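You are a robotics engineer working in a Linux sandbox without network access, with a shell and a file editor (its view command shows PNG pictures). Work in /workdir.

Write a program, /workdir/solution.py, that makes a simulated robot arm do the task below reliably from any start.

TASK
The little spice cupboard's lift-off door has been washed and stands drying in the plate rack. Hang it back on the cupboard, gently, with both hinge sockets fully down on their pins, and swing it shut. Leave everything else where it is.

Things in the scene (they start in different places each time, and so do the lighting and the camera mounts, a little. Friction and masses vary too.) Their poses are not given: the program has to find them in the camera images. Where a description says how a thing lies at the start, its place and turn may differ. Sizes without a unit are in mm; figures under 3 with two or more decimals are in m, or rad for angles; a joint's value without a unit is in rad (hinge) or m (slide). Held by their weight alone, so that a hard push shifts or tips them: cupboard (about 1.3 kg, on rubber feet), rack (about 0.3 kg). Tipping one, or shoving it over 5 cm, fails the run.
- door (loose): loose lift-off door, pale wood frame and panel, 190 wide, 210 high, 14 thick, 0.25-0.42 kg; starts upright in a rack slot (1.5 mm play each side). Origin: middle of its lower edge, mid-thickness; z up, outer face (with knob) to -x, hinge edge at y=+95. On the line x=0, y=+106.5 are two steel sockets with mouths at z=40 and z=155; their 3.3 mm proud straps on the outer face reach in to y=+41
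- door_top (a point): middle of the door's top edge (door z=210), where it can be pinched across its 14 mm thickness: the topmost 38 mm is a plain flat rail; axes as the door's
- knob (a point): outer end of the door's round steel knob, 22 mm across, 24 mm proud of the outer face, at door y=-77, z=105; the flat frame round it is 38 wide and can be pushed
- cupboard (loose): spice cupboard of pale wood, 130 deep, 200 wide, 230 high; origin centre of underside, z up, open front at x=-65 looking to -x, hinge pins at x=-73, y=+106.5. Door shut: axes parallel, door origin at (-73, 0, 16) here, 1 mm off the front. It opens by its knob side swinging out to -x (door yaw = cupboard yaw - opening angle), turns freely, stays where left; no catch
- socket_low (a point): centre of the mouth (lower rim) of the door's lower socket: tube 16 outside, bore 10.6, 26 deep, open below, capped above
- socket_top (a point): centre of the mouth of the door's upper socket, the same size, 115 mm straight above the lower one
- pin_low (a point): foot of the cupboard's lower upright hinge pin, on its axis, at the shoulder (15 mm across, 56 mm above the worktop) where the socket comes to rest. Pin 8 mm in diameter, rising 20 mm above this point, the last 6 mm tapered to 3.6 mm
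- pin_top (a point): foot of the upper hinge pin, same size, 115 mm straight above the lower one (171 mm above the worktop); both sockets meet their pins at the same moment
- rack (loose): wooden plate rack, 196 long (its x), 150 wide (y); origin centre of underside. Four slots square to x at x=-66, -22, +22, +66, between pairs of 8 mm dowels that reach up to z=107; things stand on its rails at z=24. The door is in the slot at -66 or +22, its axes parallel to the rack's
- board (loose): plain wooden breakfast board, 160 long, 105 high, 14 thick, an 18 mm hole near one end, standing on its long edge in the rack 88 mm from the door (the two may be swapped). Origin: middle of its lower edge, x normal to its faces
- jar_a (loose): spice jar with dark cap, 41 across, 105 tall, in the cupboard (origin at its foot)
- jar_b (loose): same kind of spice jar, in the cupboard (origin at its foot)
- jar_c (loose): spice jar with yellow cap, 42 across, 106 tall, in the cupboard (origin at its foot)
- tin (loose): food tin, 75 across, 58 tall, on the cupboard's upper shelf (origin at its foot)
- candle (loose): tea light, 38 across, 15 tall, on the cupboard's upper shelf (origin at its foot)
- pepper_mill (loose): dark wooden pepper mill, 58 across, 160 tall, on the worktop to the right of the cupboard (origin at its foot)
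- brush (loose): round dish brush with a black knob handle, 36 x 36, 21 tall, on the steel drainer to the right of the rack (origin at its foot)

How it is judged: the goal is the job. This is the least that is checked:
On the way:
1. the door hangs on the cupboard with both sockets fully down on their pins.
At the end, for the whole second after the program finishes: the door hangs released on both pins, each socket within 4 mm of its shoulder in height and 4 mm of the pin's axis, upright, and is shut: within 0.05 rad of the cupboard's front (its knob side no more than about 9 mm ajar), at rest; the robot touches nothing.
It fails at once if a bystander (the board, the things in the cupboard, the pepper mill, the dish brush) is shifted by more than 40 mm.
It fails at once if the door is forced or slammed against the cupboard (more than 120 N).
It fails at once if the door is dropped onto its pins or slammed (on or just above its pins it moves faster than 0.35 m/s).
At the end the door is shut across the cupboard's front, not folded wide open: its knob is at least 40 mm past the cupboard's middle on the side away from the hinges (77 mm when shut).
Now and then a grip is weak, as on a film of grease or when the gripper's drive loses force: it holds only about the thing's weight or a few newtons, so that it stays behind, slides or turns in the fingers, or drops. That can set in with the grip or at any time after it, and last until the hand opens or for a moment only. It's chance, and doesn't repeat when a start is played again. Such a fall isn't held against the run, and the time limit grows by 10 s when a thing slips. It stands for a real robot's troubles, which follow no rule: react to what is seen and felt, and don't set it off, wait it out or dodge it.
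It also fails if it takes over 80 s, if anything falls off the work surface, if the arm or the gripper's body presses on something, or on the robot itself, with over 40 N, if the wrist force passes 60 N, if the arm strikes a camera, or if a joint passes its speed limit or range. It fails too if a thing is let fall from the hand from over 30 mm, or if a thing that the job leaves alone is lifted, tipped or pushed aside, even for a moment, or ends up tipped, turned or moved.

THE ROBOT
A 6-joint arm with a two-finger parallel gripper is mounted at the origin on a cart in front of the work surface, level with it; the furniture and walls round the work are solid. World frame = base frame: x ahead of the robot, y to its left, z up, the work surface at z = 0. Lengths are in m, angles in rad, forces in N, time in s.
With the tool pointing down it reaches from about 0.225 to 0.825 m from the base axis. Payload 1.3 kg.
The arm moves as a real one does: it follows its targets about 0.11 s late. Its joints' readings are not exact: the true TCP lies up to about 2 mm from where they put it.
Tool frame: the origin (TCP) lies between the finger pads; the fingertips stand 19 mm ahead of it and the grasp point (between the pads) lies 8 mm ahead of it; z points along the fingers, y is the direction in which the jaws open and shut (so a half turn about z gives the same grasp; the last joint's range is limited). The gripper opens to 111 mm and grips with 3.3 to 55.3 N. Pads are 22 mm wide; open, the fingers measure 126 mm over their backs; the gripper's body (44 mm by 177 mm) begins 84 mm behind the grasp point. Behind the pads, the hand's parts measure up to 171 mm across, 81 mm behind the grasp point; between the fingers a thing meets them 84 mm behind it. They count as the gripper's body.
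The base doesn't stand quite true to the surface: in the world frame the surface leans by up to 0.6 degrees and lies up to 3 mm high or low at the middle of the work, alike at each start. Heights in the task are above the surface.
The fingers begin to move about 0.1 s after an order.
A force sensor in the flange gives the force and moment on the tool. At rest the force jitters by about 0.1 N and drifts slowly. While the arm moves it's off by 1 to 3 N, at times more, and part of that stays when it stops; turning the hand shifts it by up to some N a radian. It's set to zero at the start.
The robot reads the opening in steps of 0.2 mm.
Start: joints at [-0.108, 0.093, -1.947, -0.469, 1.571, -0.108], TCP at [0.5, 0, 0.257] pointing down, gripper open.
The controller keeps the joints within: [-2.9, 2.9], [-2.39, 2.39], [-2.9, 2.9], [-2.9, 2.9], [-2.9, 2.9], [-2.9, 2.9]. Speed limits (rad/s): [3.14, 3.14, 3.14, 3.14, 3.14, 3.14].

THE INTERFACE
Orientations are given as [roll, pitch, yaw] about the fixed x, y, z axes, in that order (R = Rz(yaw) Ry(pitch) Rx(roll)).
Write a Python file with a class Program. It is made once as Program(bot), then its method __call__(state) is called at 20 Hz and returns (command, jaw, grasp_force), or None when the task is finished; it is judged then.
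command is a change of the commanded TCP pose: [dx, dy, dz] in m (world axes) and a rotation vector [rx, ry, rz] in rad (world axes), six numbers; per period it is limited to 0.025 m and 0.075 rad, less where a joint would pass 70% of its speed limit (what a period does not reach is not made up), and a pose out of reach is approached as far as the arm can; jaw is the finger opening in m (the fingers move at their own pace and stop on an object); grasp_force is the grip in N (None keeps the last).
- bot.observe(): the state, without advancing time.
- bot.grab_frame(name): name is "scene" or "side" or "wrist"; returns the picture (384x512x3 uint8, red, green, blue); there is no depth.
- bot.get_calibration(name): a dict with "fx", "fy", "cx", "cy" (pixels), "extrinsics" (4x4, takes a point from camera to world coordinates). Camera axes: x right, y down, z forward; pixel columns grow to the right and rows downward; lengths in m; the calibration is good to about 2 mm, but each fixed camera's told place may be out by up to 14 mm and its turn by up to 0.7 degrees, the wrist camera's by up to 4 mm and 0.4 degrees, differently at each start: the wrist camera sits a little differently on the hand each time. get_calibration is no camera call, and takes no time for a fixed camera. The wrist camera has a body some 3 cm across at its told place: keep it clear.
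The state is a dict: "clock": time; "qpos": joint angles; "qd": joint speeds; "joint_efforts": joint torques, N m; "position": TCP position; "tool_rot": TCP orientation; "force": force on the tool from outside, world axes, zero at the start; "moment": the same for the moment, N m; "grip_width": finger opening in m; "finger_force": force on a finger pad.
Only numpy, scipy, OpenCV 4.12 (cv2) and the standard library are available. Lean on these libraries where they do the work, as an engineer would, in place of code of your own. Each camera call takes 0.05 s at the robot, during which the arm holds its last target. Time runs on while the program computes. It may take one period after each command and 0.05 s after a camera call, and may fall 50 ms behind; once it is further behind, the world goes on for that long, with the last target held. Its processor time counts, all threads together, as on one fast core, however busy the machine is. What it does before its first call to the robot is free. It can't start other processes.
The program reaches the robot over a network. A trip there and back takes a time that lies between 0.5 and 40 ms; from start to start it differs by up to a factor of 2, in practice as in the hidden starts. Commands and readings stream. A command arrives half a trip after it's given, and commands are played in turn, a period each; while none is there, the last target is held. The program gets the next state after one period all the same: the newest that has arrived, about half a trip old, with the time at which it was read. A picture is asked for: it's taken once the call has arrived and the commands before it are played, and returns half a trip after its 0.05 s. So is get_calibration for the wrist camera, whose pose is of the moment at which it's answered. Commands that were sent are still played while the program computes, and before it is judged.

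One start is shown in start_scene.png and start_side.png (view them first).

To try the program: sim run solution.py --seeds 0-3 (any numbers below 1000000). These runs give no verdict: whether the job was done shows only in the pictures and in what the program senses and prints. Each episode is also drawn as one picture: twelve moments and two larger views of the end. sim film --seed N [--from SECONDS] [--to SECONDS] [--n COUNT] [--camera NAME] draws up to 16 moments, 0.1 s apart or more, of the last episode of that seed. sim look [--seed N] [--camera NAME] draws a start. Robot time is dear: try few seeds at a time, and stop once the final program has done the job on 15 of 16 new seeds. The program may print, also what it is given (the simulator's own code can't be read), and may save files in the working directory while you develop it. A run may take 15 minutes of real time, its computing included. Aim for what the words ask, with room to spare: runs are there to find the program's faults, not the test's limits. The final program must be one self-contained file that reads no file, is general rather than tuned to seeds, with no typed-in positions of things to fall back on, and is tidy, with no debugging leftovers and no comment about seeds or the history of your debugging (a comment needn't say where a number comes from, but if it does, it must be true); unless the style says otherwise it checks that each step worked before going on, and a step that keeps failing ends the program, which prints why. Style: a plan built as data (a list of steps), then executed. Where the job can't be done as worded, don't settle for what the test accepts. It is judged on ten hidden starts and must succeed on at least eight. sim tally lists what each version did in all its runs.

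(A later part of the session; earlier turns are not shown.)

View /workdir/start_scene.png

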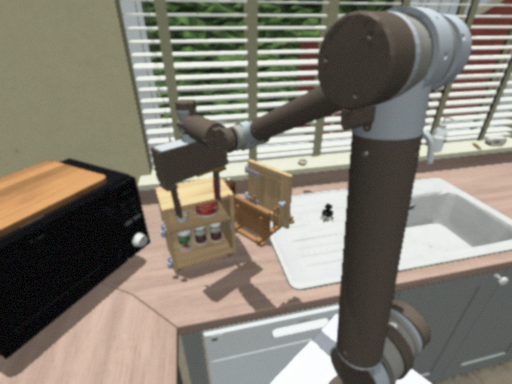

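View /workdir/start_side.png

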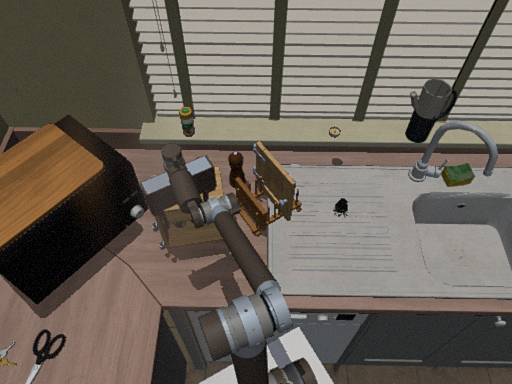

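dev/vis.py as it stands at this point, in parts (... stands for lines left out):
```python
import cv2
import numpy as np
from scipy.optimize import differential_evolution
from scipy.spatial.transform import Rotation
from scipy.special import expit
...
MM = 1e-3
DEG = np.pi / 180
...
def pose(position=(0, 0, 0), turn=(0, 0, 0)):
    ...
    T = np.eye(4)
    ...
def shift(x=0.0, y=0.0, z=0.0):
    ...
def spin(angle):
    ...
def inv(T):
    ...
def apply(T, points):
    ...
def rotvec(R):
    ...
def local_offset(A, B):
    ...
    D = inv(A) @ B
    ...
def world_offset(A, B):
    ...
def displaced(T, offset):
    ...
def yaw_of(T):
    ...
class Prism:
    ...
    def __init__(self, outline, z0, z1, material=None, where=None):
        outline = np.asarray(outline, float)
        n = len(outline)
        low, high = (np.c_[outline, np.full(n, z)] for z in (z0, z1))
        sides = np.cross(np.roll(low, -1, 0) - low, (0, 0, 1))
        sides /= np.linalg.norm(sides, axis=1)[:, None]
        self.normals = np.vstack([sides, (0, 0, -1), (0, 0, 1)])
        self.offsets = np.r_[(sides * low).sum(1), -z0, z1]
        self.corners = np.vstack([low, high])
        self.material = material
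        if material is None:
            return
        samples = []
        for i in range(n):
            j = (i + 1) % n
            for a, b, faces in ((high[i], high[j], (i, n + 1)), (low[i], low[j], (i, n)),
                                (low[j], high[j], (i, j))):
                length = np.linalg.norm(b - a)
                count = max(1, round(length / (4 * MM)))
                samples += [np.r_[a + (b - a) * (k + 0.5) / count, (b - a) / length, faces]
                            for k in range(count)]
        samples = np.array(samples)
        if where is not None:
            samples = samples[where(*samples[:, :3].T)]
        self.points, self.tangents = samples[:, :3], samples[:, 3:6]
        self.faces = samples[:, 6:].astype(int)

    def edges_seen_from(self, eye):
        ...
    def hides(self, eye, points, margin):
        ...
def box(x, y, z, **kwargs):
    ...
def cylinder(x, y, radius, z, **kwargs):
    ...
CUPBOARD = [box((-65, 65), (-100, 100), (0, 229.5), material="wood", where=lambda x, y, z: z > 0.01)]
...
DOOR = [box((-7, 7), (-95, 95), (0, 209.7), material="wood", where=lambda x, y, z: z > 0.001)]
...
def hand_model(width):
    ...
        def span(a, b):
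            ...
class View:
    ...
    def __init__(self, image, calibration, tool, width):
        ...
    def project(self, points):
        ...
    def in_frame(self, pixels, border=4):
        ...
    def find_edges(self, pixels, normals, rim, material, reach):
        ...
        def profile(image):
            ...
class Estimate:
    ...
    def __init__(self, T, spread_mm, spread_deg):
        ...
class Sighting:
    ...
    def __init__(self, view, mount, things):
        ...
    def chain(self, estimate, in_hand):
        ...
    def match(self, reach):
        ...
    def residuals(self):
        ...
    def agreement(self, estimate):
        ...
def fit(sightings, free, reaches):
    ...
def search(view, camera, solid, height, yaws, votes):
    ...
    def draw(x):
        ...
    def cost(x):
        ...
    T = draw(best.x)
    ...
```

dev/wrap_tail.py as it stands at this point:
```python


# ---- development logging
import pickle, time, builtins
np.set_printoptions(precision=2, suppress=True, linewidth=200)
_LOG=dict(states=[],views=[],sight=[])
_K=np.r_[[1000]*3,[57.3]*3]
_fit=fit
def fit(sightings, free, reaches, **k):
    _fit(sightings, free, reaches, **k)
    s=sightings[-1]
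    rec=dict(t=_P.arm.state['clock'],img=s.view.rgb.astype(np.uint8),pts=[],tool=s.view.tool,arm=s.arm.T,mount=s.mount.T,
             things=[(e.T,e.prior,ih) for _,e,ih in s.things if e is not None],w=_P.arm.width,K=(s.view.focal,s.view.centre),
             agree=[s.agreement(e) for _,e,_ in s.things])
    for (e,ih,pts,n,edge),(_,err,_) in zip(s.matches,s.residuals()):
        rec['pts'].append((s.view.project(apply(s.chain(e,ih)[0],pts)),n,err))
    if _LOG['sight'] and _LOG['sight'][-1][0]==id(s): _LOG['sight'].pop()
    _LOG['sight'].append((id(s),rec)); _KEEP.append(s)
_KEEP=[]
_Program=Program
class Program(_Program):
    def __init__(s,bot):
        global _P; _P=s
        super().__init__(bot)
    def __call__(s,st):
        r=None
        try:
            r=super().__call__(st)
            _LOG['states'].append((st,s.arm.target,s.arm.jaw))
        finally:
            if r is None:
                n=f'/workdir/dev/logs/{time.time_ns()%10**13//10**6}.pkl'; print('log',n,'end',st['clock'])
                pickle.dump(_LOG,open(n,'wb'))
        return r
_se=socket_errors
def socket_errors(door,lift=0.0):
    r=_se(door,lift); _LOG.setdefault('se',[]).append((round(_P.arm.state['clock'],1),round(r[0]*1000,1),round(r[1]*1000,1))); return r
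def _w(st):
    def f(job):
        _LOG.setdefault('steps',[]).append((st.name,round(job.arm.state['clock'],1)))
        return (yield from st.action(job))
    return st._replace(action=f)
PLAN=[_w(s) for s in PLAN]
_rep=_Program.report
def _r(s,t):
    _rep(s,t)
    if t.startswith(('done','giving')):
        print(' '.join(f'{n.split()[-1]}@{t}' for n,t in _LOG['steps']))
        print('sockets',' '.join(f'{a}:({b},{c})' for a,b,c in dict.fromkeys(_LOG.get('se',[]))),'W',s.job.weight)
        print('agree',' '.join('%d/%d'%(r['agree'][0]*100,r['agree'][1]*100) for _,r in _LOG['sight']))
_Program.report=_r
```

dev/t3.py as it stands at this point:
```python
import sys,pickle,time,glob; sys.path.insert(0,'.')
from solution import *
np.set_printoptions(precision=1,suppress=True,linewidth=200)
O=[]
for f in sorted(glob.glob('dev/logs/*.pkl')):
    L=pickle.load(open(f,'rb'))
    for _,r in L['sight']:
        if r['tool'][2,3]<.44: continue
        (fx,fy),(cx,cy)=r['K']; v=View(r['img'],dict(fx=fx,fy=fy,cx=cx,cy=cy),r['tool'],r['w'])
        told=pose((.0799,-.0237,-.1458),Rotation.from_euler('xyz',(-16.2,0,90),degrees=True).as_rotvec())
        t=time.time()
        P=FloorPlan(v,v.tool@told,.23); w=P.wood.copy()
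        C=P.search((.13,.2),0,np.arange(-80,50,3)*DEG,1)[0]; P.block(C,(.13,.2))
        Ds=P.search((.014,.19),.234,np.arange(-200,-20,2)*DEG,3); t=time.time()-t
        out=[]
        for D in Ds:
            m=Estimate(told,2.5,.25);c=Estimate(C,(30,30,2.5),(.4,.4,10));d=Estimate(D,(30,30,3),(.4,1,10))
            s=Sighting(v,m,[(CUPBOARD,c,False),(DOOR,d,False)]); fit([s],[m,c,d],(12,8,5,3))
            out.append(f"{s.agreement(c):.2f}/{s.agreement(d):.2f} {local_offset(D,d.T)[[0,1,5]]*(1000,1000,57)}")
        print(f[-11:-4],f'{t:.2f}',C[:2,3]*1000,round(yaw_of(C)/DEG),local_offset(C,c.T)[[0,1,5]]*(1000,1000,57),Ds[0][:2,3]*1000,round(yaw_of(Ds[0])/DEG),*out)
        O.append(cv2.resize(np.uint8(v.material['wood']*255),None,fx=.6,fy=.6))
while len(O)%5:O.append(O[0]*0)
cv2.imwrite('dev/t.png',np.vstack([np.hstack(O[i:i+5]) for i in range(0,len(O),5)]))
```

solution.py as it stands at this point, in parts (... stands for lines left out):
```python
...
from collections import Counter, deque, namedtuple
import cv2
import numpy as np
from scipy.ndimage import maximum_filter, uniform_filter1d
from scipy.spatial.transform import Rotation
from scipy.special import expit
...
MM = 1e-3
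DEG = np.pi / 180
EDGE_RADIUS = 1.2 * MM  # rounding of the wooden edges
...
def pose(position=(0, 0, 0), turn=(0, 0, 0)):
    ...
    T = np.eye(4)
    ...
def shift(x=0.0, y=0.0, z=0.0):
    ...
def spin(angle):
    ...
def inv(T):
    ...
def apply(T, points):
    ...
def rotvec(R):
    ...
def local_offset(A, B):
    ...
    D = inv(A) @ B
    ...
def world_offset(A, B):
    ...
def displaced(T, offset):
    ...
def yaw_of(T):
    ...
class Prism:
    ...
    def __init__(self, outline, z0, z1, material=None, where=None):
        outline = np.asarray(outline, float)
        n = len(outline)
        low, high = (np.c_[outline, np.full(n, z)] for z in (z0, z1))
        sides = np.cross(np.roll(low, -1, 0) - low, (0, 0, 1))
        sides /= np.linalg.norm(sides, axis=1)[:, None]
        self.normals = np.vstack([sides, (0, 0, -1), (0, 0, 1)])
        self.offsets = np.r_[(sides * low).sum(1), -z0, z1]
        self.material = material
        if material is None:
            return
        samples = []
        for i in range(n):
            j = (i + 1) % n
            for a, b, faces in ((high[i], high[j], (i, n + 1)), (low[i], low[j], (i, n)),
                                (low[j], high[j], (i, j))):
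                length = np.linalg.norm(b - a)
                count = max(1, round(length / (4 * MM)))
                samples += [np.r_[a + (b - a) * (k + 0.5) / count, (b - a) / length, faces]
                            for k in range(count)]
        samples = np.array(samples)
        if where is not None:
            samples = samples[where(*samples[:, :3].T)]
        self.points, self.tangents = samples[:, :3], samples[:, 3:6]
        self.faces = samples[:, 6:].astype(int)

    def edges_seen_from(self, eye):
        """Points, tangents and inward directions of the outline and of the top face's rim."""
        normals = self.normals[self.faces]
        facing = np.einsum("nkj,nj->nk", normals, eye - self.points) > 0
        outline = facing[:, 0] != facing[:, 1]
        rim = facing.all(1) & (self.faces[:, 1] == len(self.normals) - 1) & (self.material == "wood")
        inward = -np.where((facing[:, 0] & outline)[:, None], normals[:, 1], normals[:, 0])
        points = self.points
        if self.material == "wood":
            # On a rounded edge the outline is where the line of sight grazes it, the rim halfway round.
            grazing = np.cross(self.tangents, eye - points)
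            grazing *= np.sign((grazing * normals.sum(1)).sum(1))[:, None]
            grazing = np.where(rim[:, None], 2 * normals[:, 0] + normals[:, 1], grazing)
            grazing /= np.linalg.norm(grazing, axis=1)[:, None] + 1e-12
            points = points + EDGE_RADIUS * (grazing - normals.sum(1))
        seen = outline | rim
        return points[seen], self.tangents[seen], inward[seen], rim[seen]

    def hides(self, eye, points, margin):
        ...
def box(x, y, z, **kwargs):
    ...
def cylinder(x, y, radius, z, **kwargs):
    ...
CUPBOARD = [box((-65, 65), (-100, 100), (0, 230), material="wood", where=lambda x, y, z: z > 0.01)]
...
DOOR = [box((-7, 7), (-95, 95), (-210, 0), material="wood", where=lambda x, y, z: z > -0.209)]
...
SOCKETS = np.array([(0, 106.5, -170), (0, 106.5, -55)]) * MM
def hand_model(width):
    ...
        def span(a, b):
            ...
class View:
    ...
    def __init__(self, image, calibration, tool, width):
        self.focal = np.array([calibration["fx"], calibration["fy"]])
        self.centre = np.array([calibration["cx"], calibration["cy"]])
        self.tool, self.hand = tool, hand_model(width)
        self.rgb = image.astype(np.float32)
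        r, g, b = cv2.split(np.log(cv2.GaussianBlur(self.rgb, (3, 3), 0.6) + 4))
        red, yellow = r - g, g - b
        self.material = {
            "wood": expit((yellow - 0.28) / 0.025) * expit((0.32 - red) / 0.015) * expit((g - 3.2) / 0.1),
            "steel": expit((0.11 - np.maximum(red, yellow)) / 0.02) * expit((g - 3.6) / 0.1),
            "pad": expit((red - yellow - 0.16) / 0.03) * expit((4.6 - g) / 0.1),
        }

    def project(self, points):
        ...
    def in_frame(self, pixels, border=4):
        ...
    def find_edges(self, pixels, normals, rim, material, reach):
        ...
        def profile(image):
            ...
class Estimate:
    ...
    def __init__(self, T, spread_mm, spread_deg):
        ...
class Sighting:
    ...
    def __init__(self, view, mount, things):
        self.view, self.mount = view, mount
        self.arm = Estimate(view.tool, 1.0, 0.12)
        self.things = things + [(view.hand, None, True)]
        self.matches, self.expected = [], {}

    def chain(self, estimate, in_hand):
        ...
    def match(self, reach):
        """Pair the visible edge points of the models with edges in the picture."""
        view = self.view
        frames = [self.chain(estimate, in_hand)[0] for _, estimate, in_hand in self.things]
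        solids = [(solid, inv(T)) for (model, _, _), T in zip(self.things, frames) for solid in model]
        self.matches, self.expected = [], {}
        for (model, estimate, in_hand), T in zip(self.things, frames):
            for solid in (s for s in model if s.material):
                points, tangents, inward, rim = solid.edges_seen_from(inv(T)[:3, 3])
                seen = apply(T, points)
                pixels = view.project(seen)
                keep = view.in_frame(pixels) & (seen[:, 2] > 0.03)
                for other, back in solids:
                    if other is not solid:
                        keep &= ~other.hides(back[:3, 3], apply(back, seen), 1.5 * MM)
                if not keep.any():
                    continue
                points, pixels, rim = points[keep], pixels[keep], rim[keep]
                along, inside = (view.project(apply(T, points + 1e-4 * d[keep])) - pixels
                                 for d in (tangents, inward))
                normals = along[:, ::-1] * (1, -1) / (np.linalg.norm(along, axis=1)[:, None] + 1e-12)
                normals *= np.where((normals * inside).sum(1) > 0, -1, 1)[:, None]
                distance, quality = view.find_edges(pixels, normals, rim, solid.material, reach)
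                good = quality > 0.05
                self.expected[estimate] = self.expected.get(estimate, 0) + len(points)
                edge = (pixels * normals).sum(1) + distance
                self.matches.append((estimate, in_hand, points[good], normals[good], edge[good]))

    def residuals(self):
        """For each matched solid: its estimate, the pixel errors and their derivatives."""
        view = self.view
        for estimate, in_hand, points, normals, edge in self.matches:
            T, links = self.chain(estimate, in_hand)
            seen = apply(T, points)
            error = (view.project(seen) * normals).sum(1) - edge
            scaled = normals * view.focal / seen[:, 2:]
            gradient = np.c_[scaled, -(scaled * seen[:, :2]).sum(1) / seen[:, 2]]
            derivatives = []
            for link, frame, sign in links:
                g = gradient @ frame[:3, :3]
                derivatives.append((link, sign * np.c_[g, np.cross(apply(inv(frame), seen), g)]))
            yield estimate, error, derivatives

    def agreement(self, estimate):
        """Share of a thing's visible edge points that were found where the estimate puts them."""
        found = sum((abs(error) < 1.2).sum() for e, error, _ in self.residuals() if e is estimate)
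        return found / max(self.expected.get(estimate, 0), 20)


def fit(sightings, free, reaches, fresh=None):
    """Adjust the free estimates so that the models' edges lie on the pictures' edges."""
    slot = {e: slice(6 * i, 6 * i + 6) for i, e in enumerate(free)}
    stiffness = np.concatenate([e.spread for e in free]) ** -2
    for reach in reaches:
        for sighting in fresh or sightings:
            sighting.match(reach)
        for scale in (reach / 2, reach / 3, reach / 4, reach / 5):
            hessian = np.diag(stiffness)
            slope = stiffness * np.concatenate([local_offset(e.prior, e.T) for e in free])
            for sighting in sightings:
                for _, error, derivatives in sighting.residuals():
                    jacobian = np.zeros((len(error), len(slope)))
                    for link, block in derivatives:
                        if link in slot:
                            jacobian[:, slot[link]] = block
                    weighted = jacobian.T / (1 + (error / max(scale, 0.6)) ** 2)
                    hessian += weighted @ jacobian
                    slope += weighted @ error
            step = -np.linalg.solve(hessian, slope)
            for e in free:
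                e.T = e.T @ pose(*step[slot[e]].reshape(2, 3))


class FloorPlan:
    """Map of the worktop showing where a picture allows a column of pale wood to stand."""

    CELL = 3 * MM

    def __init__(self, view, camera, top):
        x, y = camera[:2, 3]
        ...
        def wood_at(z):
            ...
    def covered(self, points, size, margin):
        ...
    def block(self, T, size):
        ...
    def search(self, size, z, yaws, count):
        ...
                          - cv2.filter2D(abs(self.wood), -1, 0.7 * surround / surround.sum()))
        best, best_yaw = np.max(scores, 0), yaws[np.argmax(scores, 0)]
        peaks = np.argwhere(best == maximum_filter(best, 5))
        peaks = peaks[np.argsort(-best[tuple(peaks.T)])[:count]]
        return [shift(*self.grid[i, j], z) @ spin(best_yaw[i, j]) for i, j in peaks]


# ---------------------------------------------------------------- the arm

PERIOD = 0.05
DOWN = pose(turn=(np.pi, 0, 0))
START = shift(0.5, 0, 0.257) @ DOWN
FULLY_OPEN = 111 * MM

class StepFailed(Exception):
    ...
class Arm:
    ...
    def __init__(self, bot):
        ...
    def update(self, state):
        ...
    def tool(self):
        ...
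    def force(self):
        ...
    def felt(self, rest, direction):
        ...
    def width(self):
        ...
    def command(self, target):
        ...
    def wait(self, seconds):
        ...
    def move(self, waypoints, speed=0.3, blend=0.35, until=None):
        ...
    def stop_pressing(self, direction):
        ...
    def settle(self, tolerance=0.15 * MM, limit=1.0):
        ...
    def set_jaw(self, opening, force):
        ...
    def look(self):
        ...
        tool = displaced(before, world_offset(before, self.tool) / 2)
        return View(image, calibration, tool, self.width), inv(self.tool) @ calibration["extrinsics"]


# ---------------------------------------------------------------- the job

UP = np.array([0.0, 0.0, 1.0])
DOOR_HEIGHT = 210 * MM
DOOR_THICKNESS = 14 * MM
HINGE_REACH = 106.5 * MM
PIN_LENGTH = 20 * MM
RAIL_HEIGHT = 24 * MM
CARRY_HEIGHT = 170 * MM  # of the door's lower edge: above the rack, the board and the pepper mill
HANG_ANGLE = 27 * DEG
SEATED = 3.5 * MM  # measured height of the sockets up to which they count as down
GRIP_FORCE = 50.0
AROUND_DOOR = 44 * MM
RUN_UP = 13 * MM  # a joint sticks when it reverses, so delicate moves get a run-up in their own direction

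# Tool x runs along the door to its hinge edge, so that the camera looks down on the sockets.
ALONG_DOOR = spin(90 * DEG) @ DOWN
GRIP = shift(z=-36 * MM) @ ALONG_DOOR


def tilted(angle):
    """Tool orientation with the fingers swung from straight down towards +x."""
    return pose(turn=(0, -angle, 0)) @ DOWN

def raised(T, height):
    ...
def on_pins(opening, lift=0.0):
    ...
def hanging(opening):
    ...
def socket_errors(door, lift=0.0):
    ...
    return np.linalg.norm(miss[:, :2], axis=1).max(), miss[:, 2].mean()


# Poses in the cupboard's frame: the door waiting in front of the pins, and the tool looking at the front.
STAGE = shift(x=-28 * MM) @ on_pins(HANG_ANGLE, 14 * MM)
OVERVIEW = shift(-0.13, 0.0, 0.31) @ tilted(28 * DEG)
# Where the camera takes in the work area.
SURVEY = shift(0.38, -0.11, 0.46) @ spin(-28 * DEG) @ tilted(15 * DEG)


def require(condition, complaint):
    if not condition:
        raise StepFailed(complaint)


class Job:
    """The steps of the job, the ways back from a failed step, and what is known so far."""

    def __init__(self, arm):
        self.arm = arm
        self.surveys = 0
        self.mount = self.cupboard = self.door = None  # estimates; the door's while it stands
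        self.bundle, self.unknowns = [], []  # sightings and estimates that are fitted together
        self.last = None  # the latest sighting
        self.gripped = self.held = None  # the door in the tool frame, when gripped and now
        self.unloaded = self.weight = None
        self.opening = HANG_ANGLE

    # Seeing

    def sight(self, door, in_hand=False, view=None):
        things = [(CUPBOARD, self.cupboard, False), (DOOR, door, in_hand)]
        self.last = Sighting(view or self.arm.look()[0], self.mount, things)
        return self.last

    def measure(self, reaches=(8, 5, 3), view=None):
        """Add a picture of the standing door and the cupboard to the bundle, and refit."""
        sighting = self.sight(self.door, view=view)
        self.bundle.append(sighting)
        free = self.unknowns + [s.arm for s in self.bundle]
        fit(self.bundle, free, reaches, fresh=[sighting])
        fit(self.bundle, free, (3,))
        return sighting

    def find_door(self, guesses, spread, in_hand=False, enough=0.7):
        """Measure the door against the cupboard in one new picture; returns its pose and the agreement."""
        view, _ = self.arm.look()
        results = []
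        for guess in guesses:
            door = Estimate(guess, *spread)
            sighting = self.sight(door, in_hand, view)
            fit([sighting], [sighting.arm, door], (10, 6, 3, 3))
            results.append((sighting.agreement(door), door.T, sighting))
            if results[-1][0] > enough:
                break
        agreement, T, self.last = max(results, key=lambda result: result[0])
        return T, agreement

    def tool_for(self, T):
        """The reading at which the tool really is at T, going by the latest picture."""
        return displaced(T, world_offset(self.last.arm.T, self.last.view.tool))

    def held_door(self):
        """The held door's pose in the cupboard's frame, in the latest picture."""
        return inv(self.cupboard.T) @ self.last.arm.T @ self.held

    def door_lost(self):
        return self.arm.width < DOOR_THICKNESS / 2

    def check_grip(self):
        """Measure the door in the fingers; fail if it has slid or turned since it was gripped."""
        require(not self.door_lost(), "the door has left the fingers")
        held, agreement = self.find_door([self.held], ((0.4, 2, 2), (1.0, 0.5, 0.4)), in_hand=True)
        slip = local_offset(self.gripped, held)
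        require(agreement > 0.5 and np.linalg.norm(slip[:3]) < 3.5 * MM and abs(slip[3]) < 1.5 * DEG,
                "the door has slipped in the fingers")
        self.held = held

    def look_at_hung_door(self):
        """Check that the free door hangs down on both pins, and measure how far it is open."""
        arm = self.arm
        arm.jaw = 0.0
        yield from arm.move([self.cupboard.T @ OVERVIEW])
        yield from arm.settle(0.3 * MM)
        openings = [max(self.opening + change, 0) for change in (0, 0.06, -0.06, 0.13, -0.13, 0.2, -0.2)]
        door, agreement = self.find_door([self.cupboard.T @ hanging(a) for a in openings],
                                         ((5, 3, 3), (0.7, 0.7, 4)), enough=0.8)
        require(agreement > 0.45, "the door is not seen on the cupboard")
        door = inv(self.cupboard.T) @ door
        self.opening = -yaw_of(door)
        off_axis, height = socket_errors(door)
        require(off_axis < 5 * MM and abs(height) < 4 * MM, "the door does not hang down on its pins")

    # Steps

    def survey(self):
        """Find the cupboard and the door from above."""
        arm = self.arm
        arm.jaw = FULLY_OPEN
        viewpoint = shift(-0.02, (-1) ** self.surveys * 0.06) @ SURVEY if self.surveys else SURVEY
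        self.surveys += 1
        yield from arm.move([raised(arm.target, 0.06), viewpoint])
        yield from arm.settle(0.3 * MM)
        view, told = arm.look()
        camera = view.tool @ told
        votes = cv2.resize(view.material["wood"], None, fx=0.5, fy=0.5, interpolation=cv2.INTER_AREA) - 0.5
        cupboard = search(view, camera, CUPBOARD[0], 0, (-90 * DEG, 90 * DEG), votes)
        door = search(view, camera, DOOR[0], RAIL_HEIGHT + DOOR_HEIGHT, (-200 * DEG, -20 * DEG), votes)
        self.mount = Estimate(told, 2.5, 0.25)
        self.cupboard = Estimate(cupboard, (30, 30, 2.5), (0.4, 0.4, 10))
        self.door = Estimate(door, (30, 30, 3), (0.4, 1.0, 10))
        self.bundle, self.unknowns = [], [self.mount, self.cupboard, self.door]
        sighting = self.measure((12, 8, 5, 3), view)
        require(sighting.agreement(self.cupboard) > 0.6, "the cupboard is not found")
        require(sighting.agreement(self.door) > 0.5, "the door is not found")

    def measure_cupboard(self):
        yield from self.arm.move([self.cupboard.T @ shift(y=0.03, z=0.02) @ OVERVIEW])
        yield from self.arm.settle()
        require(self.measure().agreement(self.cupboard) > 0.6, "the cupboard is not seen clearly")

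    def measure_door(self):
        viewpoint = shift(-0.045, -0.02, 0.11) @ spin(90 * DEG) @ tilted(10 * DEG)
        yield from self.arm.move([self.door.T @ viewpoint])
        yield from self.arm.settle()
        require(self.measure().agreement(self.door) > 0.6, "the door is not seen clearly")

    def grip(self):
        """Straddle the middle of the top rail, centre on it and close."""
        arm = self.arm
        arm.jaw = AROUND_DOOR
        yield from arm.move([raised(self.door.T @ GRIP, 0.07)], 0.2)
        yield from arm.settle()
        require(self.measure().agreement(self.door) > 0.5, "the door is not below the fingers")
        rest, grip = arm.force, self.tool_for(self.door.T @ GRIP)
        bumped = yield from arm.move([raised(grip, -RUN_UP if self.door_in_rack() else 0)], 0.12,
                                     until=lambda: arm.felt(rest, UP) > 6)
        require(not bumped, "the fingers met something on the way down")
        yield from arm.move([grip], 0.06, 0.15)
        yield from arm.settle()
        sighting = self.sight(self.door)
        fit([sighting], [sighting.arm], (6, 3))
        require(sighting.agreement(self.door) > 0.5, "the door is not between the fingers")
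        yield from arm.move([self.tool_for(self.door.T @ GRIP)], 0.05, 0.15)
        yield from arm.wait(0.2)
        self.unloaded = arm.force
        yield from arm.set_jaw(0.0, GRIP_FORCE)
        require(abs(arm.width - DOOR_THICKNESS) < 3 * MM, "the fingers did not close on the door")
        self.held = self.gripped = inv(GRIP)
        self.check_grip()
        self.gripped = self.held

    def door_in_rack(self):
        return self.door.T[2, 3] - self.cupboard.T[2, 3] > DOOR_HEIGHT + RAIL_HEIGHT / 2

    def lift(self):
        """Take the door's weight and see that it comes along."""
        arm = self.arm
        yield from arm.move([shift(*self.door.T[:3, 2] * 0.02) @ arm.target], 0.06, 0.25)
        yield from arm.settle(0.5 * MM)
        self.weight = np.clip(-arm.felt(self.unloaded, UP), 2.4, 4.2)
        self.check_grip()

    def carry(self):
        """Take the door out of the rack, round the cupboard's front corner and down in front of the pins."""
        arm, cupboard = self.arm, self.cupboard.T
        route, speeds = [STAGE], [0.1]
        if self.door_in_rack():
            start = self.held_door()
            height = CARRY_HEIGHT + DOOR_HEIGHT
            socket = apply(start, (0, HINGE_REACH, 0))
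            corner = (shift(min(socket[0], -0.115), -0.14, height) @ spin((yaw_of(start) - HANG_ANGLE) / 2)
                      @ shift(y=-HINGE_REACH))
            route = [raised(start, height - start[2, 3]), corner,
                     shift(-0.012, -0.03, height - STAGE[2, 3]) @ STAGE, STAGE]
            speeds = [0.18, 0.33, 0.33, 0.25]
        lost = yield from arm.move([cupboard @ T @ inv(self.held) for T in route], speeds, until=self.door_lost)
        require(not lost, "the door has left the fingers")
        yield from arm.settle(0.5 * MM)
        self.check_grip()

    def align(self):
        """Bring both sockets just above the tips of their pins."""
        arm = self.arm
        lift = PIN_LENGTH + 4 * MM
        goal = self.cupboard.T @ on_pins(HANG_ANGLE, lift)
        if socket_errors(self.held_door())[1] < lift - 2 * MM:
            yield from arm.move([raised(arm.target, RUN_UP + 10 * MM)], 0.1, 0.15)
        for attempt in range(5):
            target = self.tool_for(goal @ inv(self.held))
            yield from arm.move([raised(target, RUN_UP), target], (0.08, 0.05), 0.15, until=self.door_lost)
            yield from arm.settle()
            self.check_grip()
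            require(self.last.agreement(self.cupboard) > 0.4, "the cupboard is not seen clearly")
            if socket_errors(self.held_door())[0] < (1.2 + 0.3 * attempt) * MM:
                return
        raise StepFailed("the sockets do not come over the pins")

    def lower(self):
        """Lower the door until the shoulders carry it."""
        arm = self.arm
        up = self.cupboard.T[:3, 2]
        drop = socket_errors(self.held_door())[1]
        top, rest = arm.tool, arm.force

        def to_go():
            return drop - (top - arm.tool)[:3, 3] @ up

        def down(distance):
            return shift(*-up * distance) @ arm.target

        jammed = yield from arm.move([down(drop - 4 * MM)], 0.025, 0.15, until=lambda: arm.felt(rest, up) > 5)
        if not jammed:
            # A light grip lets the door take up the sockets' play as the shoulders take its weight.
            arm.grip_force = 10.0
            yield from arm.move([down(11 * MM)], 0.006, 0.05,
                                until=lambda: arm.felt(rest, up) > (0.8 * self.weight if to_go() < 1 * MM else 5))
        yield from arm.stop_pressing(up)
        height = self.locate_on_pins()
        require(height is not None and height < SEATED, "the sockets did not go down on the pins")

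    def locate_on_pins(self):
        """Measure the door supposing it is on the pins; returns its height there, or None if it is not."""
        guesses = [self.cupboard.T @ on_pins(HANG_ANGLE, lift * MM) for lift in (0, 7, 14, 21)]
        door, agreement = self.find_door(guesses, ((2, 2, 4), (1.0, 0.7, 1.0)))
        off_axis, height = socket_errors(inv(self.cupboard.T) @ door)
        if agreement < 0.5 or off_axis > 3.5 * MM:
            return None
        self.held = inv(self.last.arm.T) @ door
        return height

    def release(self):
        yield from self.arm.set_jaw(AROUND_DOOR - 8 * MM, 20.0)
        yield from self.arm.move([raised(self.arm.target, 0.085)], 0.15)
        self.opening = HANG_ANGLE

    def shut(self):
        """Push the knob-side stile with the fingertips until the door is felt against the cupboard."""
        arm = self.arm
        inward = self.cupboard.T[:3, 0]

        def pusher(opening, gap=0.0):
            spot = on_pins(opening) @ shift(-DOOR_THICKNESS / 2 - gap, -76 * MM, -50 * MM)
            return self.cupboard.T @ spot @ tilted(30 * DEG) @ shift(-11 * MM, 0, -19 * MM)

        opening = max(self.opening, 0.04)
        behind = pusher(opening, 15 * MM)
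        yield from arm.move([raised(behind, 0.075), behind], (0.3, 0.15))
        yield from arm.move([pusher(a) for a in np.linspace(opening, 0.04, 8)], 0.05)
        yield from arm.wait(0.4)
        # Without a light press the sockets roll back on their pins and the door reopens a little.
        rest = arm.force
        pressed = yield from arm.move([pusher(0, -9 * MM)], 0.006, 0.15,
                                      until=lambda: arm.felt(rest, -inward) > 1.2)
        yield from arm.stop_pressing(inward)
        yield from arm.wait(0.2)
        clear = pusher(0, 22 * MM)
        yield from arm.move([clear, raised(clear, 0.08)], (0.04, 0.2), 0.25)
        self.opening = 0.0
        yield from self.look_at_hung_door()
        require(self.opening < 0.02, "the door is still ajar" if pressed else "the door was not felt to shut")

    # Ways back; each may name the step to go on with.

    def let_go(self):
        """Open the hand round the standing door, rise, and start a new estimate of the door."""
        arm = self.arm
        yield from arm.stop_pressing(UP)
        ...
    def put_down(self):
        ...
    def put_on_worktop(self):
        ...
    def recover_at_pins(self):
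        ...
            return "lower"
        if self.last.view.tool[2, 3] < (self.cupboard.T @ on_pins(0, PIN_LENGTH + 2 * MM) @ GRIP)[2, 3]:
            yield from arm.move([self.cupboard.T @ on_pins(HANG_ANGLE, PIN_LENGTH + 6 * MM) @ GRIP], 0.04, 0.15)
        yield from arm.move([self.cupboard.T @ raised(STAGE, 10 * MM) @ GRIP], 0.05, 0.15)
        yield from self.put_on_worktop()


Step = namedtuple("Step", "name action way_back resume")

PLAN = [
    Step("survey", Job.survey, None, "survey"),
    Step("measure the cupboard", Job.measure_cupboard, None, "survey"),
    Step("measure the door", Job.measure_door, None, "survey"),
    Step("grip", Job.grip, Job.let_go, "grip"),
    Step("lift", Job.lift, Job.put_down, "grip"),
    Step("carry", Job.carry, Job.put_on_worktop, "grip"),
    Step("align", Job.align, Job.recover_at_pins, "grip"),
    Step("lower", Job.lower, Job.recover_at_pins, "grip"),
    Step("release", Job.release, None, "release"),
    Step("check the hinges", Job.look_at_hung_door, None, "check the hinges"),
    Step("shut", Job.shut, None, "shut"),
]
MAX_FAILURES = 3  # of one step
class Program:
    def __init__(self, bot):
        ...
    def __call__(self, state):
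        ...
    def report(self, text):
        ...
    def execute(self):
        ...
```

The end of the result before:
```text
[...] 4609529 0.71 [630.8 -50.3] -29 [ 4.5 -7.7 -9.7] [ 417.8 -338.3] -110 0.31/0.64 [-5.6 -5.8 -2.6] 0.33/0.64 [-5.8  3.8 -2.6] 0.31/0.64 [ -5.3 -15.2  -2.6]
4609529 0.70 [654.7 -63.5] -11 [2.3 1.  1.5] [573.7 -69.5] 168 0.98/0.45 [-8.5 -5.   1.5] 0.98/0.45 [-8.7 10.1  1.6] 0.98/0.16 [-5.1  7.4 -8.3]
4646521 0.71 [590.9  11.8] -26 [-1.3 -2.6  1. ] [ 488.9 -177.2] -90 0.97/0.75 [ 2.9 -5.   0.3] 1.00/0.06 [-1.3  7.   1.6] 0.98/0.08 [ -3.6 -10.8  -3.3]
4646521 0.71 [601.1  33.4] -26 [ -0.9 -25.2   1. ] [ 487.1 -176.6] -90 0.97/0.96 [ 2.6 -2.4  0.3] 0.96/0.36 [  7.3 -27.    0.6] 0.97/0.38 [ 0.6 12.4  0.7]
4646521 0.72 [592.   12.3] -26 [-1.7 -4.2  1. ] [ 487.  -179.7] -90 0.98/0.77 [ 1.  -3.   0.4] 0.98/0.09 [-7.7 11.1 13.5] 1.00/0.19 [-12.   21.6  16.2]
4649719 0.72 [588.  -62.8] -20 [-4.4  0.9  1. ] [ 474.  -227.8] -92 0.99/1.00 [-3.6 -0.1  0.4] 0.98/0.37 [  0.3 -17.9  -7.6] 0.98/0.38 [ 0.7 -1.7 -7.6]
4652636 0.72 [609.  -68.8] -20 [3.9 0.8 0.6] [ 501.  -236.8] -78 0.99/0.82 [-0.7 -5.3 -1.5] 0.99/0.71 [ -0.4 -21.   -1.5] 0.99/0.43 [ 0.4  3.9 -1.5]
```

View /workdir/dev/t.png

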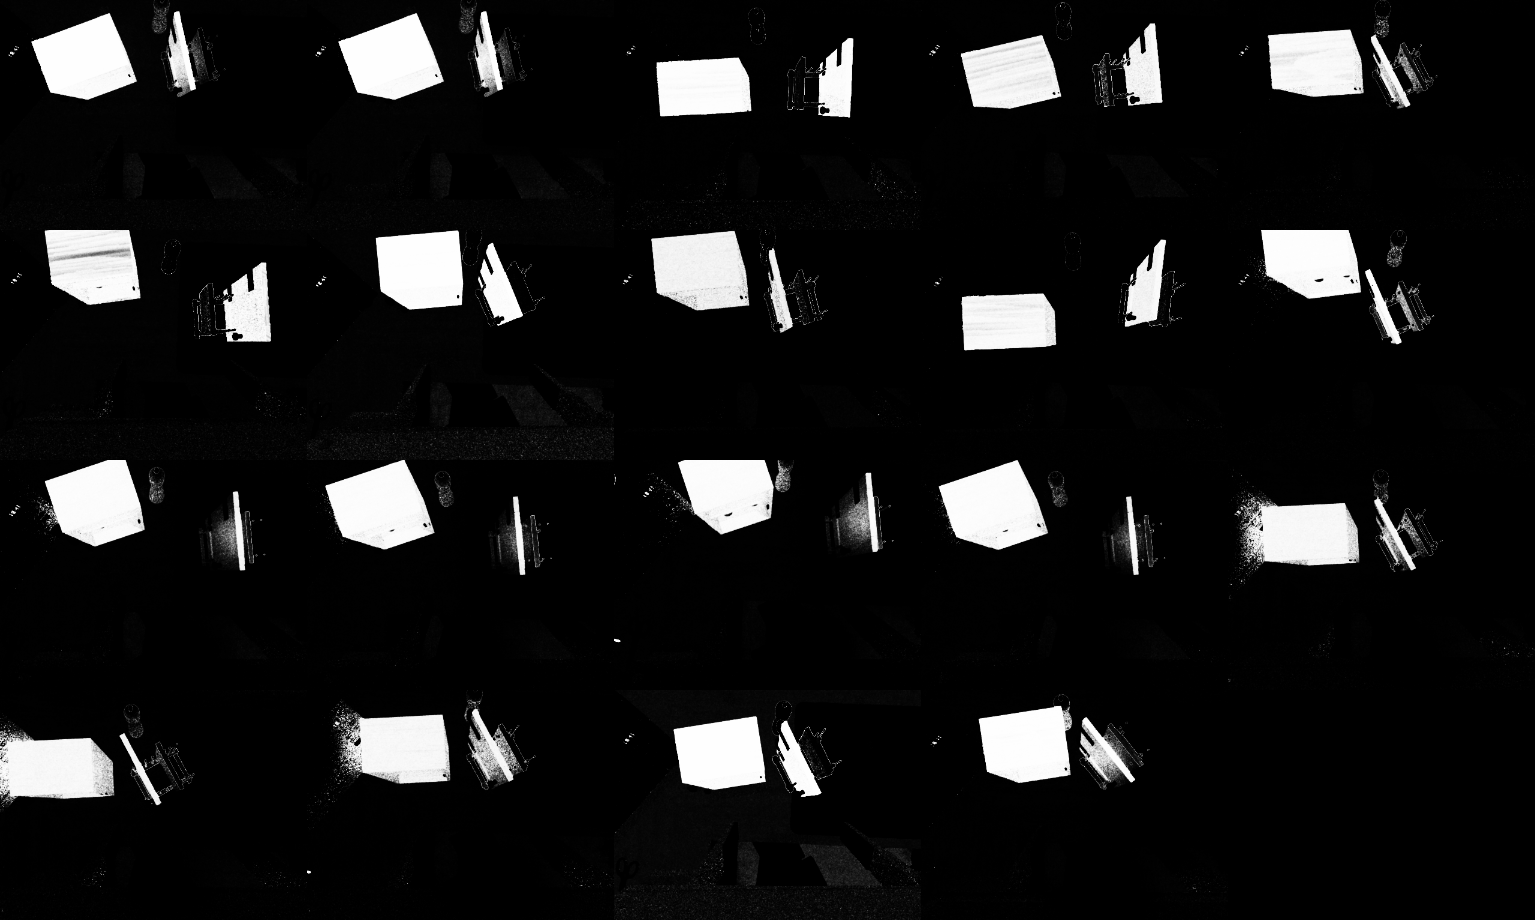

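```bash
cd /workdir; python3 - <<'E'
s=open('solution.py').read()
def rep(a,b):
    global s
    assert s.count(a)==1,a
    s=s.replace(a,b)
a=s.index("class FloorPlan"); b=s.index("# ---------------------------------------------------------------- the arm")
s=s[:a]+'''def search(view, camera, wood, size, top, yaws, count):
    """Upright poses, best first, at which the wood mask shows a block of this footprint and height."""
    cell = 3 * MM
    x, y = camera[:2, 3]
    grid = np.stack(np.meshgrid(np.arange(x - 0.25, x + 0.42, cell), np.arange(y - 0.45, y + 0.4, cell)), -1)

    def wood_at(z):
        points = np.dstack([grid, np.full(grid.shape[:2], z)])
        return cv2.remap(wood, view.project(apply(inv(camera), points)).astype(np.float32), None, cv2.INTER_LINEAR)

    below = np.mean([wood_at(top - depth) for depth in (0.04, 0.09, 0.14, 0.19)], 0)
    columns = wood_at(top) * (0.3 + 0.7 * below ** 2)
    half = int(np.hypot(*size) / 2 / cell) + 5
    cells = np.stack(np.meshgrid(*[np.arange(-half, half + 1) * cell] * 2), -1)
    scores = []
    for yaw in yaws:
        beyond = (abs(cells @ spin(yaw)[:2, :2]) - np.array(size) / 2).max(-1)
        inside, surround = beyond < 0, (beyond >= 0) & (beyond < 12 * MM)
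        scores.append(cv2.filter2D(columns, -1, inside / inside.sum() - 0.7 * surround / surround.sum()))
    best, best_yaw = np.max(scores, 0), yaws[np.argmax(scores, 0)]
    peaks = np.argwhere(best == maximum_filter(best, 5))
    peaks = peaks[np.argsort(-best[tuple(peaks.T)])[:count]]
    return [shift(*grid[i, j], top) @ spin(best_yaw[i, j]) for i, j in peaks]


'''+s[b:]
rep("        self.material = material\n","        self.corners = np.vstack([low, high])\n        self.material = material\n")
# weights by length in the picture
rep("samples += [np.r_[a + (b - a) * (k + 0.5) / count, (b - a) / length, faces]\n                            for k in range(count)]",
    "samples += [np.r_[a + (b - a) * (k + 0.5) / count, (b - a) / count, faces] for k in range(count)]")
rep("self.points, self.tangents = samples","self.points, self.strides = samples")
rep("Points, tangents and inward","Points, strides and inward")
rep("np.cross(self.tangents, eye","np.cross(self.strides, eye")
rep("points[seen], self.tangents[seen]","points[seen], self.strides[seen]")
rep("points, tangents, inward, rim = solid","points, strides, inward, rim = solid")
rep('''                along, inside = (view.project(apply(T, points + 1e-4 * d[keep])) - pixels
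                                 for d in (tangents, inward))
                normals = along[:, ::-1] * (1, -1) / (np.linalg.norm(along, axis=1)[:, None] + 1e-12)
''','''                along = view.project(apply(T, points + strides[keep])) - pixels
                inside = view.project(apply(T, points + MM * inward[keep])) - pixels
                length = np.linalg.norm(along, axis=1) + 1e-9
                normals = along[:, ::-1] * (1, -1) / length[:, None]
''')
rep('''                self.expected[estimate] = self.expected.get(estimate, 0) + len(points)
''','''                weights = np.minimum(length / 3, 1)
                self.expected[estimate] += weights.sum()
''')
s=s.replace("self.matches, self.expected = [], {}","self.matches, self.expected = [], Counter()")
rep("normals[good], edge[good]))","normals[good], edge[good], weights[good]))")
rep("points, normals, edge in self.matches","points, normals, edge, weights in self.matches")
rep("the pixel errors and their derivatives","the pixel errors, their weights and their derivatives")
rep("yield estimate, error, derivatives","yield estimate, error, weights, derivatives")
rep('''Share of a thing's visible edge points that were found where the estimate puts them''','''Share of a thing's visible edges that were found where the estimate puts them''')
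rep('''sum((abs(error) < 1.2).sum() for e, error, _ in self.residuals() if e is estimate)
        return found / max(self.expected.get(estimate, 0), 20)''','''sum(weights[abs(error) < 1.2].sum() for e, error, weights, _ in self.residuals() if e is estimate)
        return found / max(self.expected[estimate], 20)''')
rep("for _, error, derivatives in sighting","for _, error, weights, derivatives in sighting")
rep("jacobian.T / (1 +","jacobian.T * weights / (1 +")
rep("expit((yellow - 0.28) / 0.025)","expit((yellow - 0.26) / 0.025)")
rep("SURVEY = shift(0.38, -0.11, 0.46) @ spin(-28 * DEG) @ tilted(15 * DEG)","SURVEY = shift(0.40, -0.12, 0.50) @ spin(-28 * DEG) @ tilted(19 * DEG)")

rep('''    def find_door(self, guesses, spread, in_hand=False, enough=0.7):
        """Measure the door against the cupboard in one new picture; returns its pose and the agreement."""
        view, _ = self.arm.look()
''','''    def find_door(self, guesses, spread, in_hand=False, view=None):
        """Measure the door against the cupboard in one picture; returns its pose and the agreement."""
        view = view or self.arm.look()[0]
''')
rep("> enough:","> 0.85:"); rep(", enough=0.8)",")")
rep('''    def tool_for(''','''    def search_door(self, view, heights, yaws):
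        """Guesses for a door that stands anywhere in the picture."""
        camera = view.tool @ self.mount.T
        outline = view.project(apply(inv(camera) @ self.cupboard.T, CUPBOARD[0].corners))
        wood = view.material["wood"].copy()
        hull = cv2.convexHull(np.int32(outline))
        cv2.fillConvexPoly(wood, hull, 0)
        cv2.polylines(wood, [hull], True, 0, 5)
        return [guess for height in heights
                for guess in search(view, camera, wood, (DOOR_THICKNESS, 0.19), height + DOOR_HEIGHT, yaws, 3)]

    def tool_for(''')
a=s.index("        camera = view.tool @ told"); b=s.index("    def measure_cupboard")
s=s[:a]+'''        top, = search(view, view.tool @ told, view.material["wood"], (0.13, 0.2), CUPBOARD_HEIGHT,
                      np.arange(-80, 50, 3) * DEG, 1)
        self.mount = Estimate(told, 2.5, 0.25)
        self.cupboard = Estimate(raised(top, -CUPBOARD_HEIGHT), (30, 30, 2.5), (0.4, 0.4, 10))
        sighting = Sighting(view, self.mount, [(CUPBOARD, self.cupboard, False)])
        fit([sighting], [self.mount, self.cupboard], (16, 12, 8, 5, 3))
        require(sighting.agreement(self.cupboard) > 0.7, "the cupboard is not found")

        # The door stands with its hinge edge pointing away from the robot.
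        guesses = self.search_door(view, [RAIL_HEIGHT], np.arange(-170, -40, 2) * DEG)
        door, agreement = self.find_door(guesses, ((30, 30, 3), (0.4, 1.0, 10)), view=view)
        require(agreement > 0.55, "the door is not found")
        self.door = Estimate(raised(door @ pose(), 0), (30, 30, 3), (0.4, 1.0, 10))
        self.bundle, self.unknowns = [], [self.mount, self.cupboard, self.door]
        self.measure(view)

'''.replace("raised(door @ pose(), 0)","door")+s[b:]
rep("def measure(self, reaches=(8, 5, 3), view=None):","def measure(self, view=None):")
rep("fit(self.bundle, free, reaches, fresh","fit(self.bundle, free, (8, 5, 3), fresh")
rep("DOOR_HEIGHT = 210","CUPBOARD_HEIGHT = 230 * MM\nDOOR_HEIGHT = 210")
rep('''left the fingers")
        held,''','''left the fingers")
        require(self.arm.state["finger_force"] > GRIP_FORCE / 2, "the grip has gone weak")
        held,''')
a=s.index("    def carry("); b=s.index("        lost = yield from")
s=s[:a]+'''    def carry(self):
        """Take the door up, round the cupboard's front corner and down in front of the pins."""
        arm, cupboard = self.arm, self.cupboard.T
        start = self.held_door()
        socket = apply(start, (0, HINGE_REACH, 0))
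        route, speeds = [STAGE], [0.1]
        if np.linalg.norm((start - STAGE)[:2, 3]) > 0.06:
            height = CARRY_HEIGHT + DOOR_HEIGHT
            corner = (shift(min(socket[0], -0.115), max(socket[1], -0.14), height)
                      @ spin((yaw_of(start) - HANG_ANGLE) / 2) @ shift(y=-HINGE_REACH))
            route = [raised(start, height - start[2, 3]), corner,
                     shift(-0.012, -0.03, height - STAGE[2, 3]) @ STAGE, STAGE]
            speeds = [0.18, 0.35, 0.35, 0.25]
'''+s[b:]
rep('''        self.held = self.gripped = inv(GRIP)
        self.check_grip()
        self.gripped = self.held
''','''        self.held = self.gripped = inv(GRIP)
        self.check_grip()
        self.gripped = self.held
''')
a=s.index("    # Ways back;"); b=s.index("Step = namedtuple")
s=s[:a]+'''    # Ways back from a failed step; one may return the name of the step to go on with.

    def restart_door(self, door, agreement):
        require(agreement > 0.55, "the door does not stand where it can be gripped")
        self.door = Estimate(door, *LOOSE_DOOR)
        self.bundle, self.unknowns = [], [self.door]

    def let_go(self):
        """Open the hand round the standing door, rise, and find the door afresh."""
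        arm = self.arm
        yield from arm.stop_pressing(UP)
        yield from arm.set_jaw(AROUND_DOOR, 20.0)
        yield from arm.move([raised(self.door.T @ GRIP, 0.07)], 0.15)
        yield from arm.settle()
        guesses = [self.door.T @ shift(y=y * MM) for y in (0, 10, -10, 20, -20, 35, -35)]
        door, agreement = self.find_door(guesses, LOOSE_DOOR)
        if agreement < 0.7:
            return (yield from self.look_for_door())
        self.restart_door(door, agreement)

    def look_for_door(self):
        """Find a door that has left the fingers but still stands, in the rack or on the worktop."""
        arm = self.arm
        last_seen = arm.tool @ inv(GRIP)
        yaw = yaw_of(last_seen)
        viewpoint = shift(*last_seen[:2, 3], 0.40) @ spin(yaw + 90 * DEG) @ shift(x=-0.04) @ tilted(12 * DEG)
        yield from arm.move([raised(arm.target, 0.04)], 0.15, 0.15)
        arm.jaw = FULLY_OPEN
        yield from arm.move([viewpoint])
        yield from arm.settle()
        view, _ = arm.look()
        guesses = self.search_door(view, [0, RAIL_HEIGHT], yaw + np.arange(-40, 41, 2) * DEG)
        self.restart_door(*self.find_door(guesses, LOOSE_DOOR, view=view))
        return "measure the door"

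    def put_down(self):
        """Stand the door at its estimate's place, whatever its pose in the fingers, and let go."""
        arm = self.arm
        if self.door_lost():
            return (yield from self.look_for_door())
        rest = arm.force
        yield from arm.move([raised(self.door.T @ GRIP, -2 * MM)], 0.04, 0.15, until=lambda: arm.felt(rest, UP) > 3)
        yield from arm.stop_pressing(UP)
        yield from arm.set_jaw(DOOR_THICKNESS + 3 * MM, 20.0)
        return (yield from self.let_go())

    def put_on_worktop(self):
        """Stand the door in front of the cupboard, to grip it afresh."""
        if not self.door_lost():
            self.door = Estimate(self.cupboard.T @ raised(STAGE, DOOR_HEIGHT - STAGE[2, 3]), *LOOSE_DOOR)
        return (yield from self.put_down())

    def recover_at_pins(self):
        """Carry on if the door has found its pins; otherwise take it away from them and grip it afresh."""
        arm = self.arm
        yield from arm.settle(0.3 * MM)
        height = self.locate_on_pins()
        if height is not None and height < PIN_LENGTH - 2 * MM:
            return "release" if height < SEATED else "lower"
        clear = self.cupboard.T @ raised(STAGE, 12 * MM) @ GRIP
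        yield from arm.move([raised(arm.target, max((clear - arm.target)[2, 3], 0))], 0.04, 0.15)
        rest = arm.force
        caught = yield from arm.move([clear], 0.04, 0.15, until=lambda: arm.felt(rest, self.cupboard.T[:3, 0]) > 4)
        require(not caught, "the door is caught on the pins")
        return (yield from self.put_on_worktop())


'''+s[b:]
rep("\n\n# Tool x runs along","\nLOOSE_DOOR = (6, 10, 3), (0.5, 2.0, 3)  # spread of a door that has been put down or dropped\n\n# Tool x runs along")
open('solution.py','w').write(s)
t=open('dev/wrap_tail.py').read()
t=t.replace("(e,ih,pts,n,edge),(_,err,_)","(e,ih,pts,n,edge,_w),(_,err,_,_)").replace("'%d/%d'%(r['agree'][0]*100,r['agree'][1]*100)","'%d/%d'%(r['agree'][0]*100,r['agree'][-2]*100)")
open('dev/wrap_tail.py','w').write(t)
E
cat > dev/t3.py <<'E'
import sys,pickle,time,glob; sys.path.insert(0,'.')
from solution import *
np.set_printoptions(precision=1,suppress=True,linewidth=200)
told=pose((.0799,-.0237,-.1458),Rotation.from_euler('xyz',(-16.2,0,90),degrees=True).as_rotvec())
class A:
    target=START
    def move(s,*a): return iter(())
    settle=move
    def look(s): return v,told
for f in sorted(glob.glob('dev/logs/*.pkl')):
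    L=pickle.load(open(f,'rb')); seen=None
    for _,r in L['sight']:
        if r['tool'][2,3]<.44 or r['t']==seen: continue
        seen=r['t']
        (fx,fy),(cx,cy)=r['K']; v=View(r['img'],dict(fx=fx,fy=fy,cx=cx,cy=cy),r['tool'],r['w'])
        t=time.time(); j=Job(A())
        try:
            list(j.survey()); print(f[-11:-4],f'{time.time()-t:.2f}',j.cupboard.T[:3,3]*1000,round(yaw_of(j.cupboard.T)/DEG),j.door.T[:3,3]*1000,round(yaw_of(j.door.T)/DEG),'%.2f %.2f'%(j.last.agreement(j.cupboard),j.last.agreement(j.door)))
        except StepFailed as e: print(f,e)
E
python3 dev/t3.py
```

```text
4065022 0.51 [629.3 -18.   -1. ] -8 [ 515.5 -243.8  232.2] -105 0.99 0.99
4276696 0.49 [629.3 -18.   -1. ] -8 [ 515.5 -243.8  232.2] -105 0.99 0.99
4497873 0.48 [555.2  12.   -0.6] -25 [ 404.7 -315.1  232.6] -120 0.98 0.99
4498333 0.49 [583.1  -9.9  -0.4] -15 [ 432.6 -331.4  232.8] -112 0.98 1.00
4499829 0.52 [613.3 -13.6  -1.4] -24 [ 497.2 -170.4  231.3] -91 0.98 0.99
4500432 0.49 [681.5 -67.   -1.2] -21 [ 377.6 -384.7  232.6] -114 0.98 0.99
4593160 0.49 [ 640.6 -112.2   -1.6] -23 [ 501.4 -273.3  232.3] -95 0.99 1.00
4593942 0.51 [669.3 -43.   -0.4] -23 [ 518.7 -192.9  231.7] -104 0.99 0.98
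4593980 0.52 [548.4  25.1  -1.6] -26 [ 463.2 -351.1  232.5] -125 0.99 0.99
dev/logs/4595572.pkl the cupboard is not found
4609529 0.58 [657.1 -64.2  -0.6] -10 [ 414.2 -331.5  232.6] -113 0.99 0.78
4609529 0.62 [656.9 -63.5   0.1] -10 [ 414.6 -331.2  232.4] -113 0.99 0.83
dev/logs/4609529.pkl the cupboard is not found
4609529 0.61 [657.  -63.4   0.1] -10 [ 414.6 -331.1  232.3] -113 0.98 0.83
4646521 0.50 [589.3  10.1  -1. ] -25 [ 484.  -180.1  231.3] -90 0.99 0.96
4646521 0.48 [589.9  10.5  -0.7] -25 [ 484.8 -179.3  230.8] -90 0.99 0.99
4646521 0.48 [588.9   9.2  -1.4] -25 [ 484.  -180.8  231.4] -90 0.99 0.97
4649719 0.48 [584.7 -60.   -1.7] -19 [ 474.1 -224.2  232.9] -92 0.99 1.00
4652636 0.49 [613.4 -69.6  -1.1] -19 [ 495.8 -237.4  232.2] -80 1.00 0.93
```

```bash
cd /workdir; sed -i 's/viewpoint = shift(-0.02, (-1)/viewpoint = shift(0.02, (-1)/' solution.py
cat > dev/inj.py <<'E'

_P2=Program
class Program(_P2):
    t0=None
    def __call__(s,st):
        r=super().__call__(st)
        if r is None: return r
        name,since=_LOG['steps'][-1]; since=st['clock']-since
        z=st['position'][2]; vz=z-getattr(s,'z',z); s.z=z
        if s.t0 is None and eval(COND): s.t0=st['clock']; s.on=True; print('inject at',s.t0,z)
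        if s.t0 is not None and s.on:
            if st['clock']-s.t0>DUR or r[1]>.016: s.on=False
            else: return r[0],.0146,r[2]
        return r
E
inj(){ (cat solution.py dev/wrap_tail.py dev/inj.py; echo "COND=\"$2\";DUR=$3") > dev/inj_$1.py; sim run dev/inj_$1.py --seeds $1 | grep -v "^seed.*drawn\|^1 run"; }
inj 13 "name=='carry' and z>.24" 0.6
inj 14 "name=='carry' and vz<-.002 and z<.245" 9
inj 15 "name=='lower' and since>0.1" 9
inj 18 "name=='align' and since>0.45" 0.2
```

```text
seed 13: ran (44.43 s, 1.83 s of it while the program computed)
  peaks (forces smoothed over 0.04 s; joint_speed as a share of its limit): {'wrist_N': 5.89, 'joint_speed': 0.39}
  printed:
    inject at 13.2833 0.24539463730829775
     14.2 s  'carry' failed: the door has left the fingers
     43.0 s  done: the door hangs on its pins, -0.005 rad from shut
    survey@0.0 cupboard@2.0 door@5.0 grip@7.0 lift@11.8 carry@12.8 door@15.8 grip@17.7 lift@22.3 carry@23.3 align@26.8 lower@28.8 release@30.9 hinges@32.4 shut@34.6
    sockets 26.8:(27.9,14.9) 28.8:(0.3,25.5) 30.9:(1.3,1.0) 34.6:(1.4,-0.8) 43.0:(1.7,0.1) W 3.6545166136494927
    agree 98/98 98/99 98/99 98/98 97/98 94/95 84/91 84/99 93/98 98/91 96/96 0/94 0/98 0/98 0/98 100/98 98/97 93/97 100/96 100/99
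    log /workdir/dev/logs/4967345.pkl end 42.9083
seed 14: ran (39.83 s, 1.67 s of it while the program computed)
  peaks (forces smoothed over 0.04 s; joint_speed as a share of its limit): {'wrist_N': 4.33, 'joint_speed': 0.34}
  printed:
    inject at 16.0333 0.2378549599464926
     16.8 s  'carry' failed: the grip has gone weak
     24.4 s  'grip' failed: the door has slipped in the fingers
     30.4 s  'grip' failed: the door has slipped in the fingers
     36.3 s  'grip' failed: the door has slipped in the fingers
     38.4 s  giving up: 'grip' keeps failing
    survey@0.0 cupboard@2.0 door@4.9 grip@7.3 lift@12.1 carry@13.1 grip@20.3 grip@26.5 grip@32.8
    sockets  W 2.844262905793678
    agree 99/99 99/79 99/14 99/15 99/79 97/33 98/87 15/97 0/88 0/87 0/85 94/81 95/86 99/93 68/55 87/85 100/94 100/96 77/87 90/84 100/96 99/96 84/81 92/84 100/94
    log /workdir/dev/logs/5019329.pkl end 38.3167
seed 15: ran (33.94 s, 1.37 s of it while the program computed)
  peaks (forces smoothed over 0.04 s; joint_speed as a share of its limit): {'wrist_N': 11.67, 'joint_speed': 0.44}
  printed:
    inject at 18.4167 0.21657179998454096
     32.5 s  done: the door hangs on its pins, -0.008 rad from shut
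    survey@0.0 cupboard@2.0 door@4.8 grip@7.0 lift@11.8 carry@12.8 align@16.2 lower@18.3 release@20.1 hinges@21.7 shut@23.9
    sockets 16.2:(28.5,14.0) 18.3:(0.6,24.8) 20.1:(2.4,-0.3) 23.9:(1.7,-1.4) 32.5:(1.8,-0.5) W 2.937632059864356
    agree 98/98 98/93 98/93 96/97 99/89 100/95 99/93 100/95 100/97 98/95 98/96 100/90 99/100 100/96
    log /workdir/dev/logs/5067882.pkl end 32.475
seed 18: ran (51.13 s, 2.3 s of it while the program computed)
  peaks (forces smoothed over 0.04 s; joint_speed as a share of its limit): {'wrist_N': 16.91, 'joint_speed': 0.33}
  printed:
    inject at 17.1667 0.21730671386333555
     18.6 s  'align' failed: the door has left the fingers
     25.4 s  'grip' failed: the door is not below the fingers
     49.7 s  done: the door hangs on its pins, -0.004 rad from shut
    survey@0.0 cupboard@2.0 door@4.8 grip@7.3 lift@12.1 carry@13.0 align@16.7 door@22.2 grip@24.0 grip@27.1 lift@31.1 carry@32.1 align@33.4 lower@35.5 release@37.7 hinges@39.3 shut@41.5
    sockets 16.7:(27.9,12.9) 18.9:(2.6,18.6) 33.4:(26.9,13.5) 35.5:(0.4,25.3) 37.7:(2.3,0.4) 41.5:(1.7,-0.8) 49.7:(1.3,0.1) W 4.105717409363226
    agree 99/99 99/99 99/97 96/64 99/100 91/100 90/97 100/100 100/98 97/92 98/25 98/20 98/36 98/33 97/97 99/93 96/10 95/98 96/99 100/83 100/88 89/90 98/90 98/94 98/97 98/97 98/98
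    log /workdir/dev/logs/5133773.pkl end 49.6083
```

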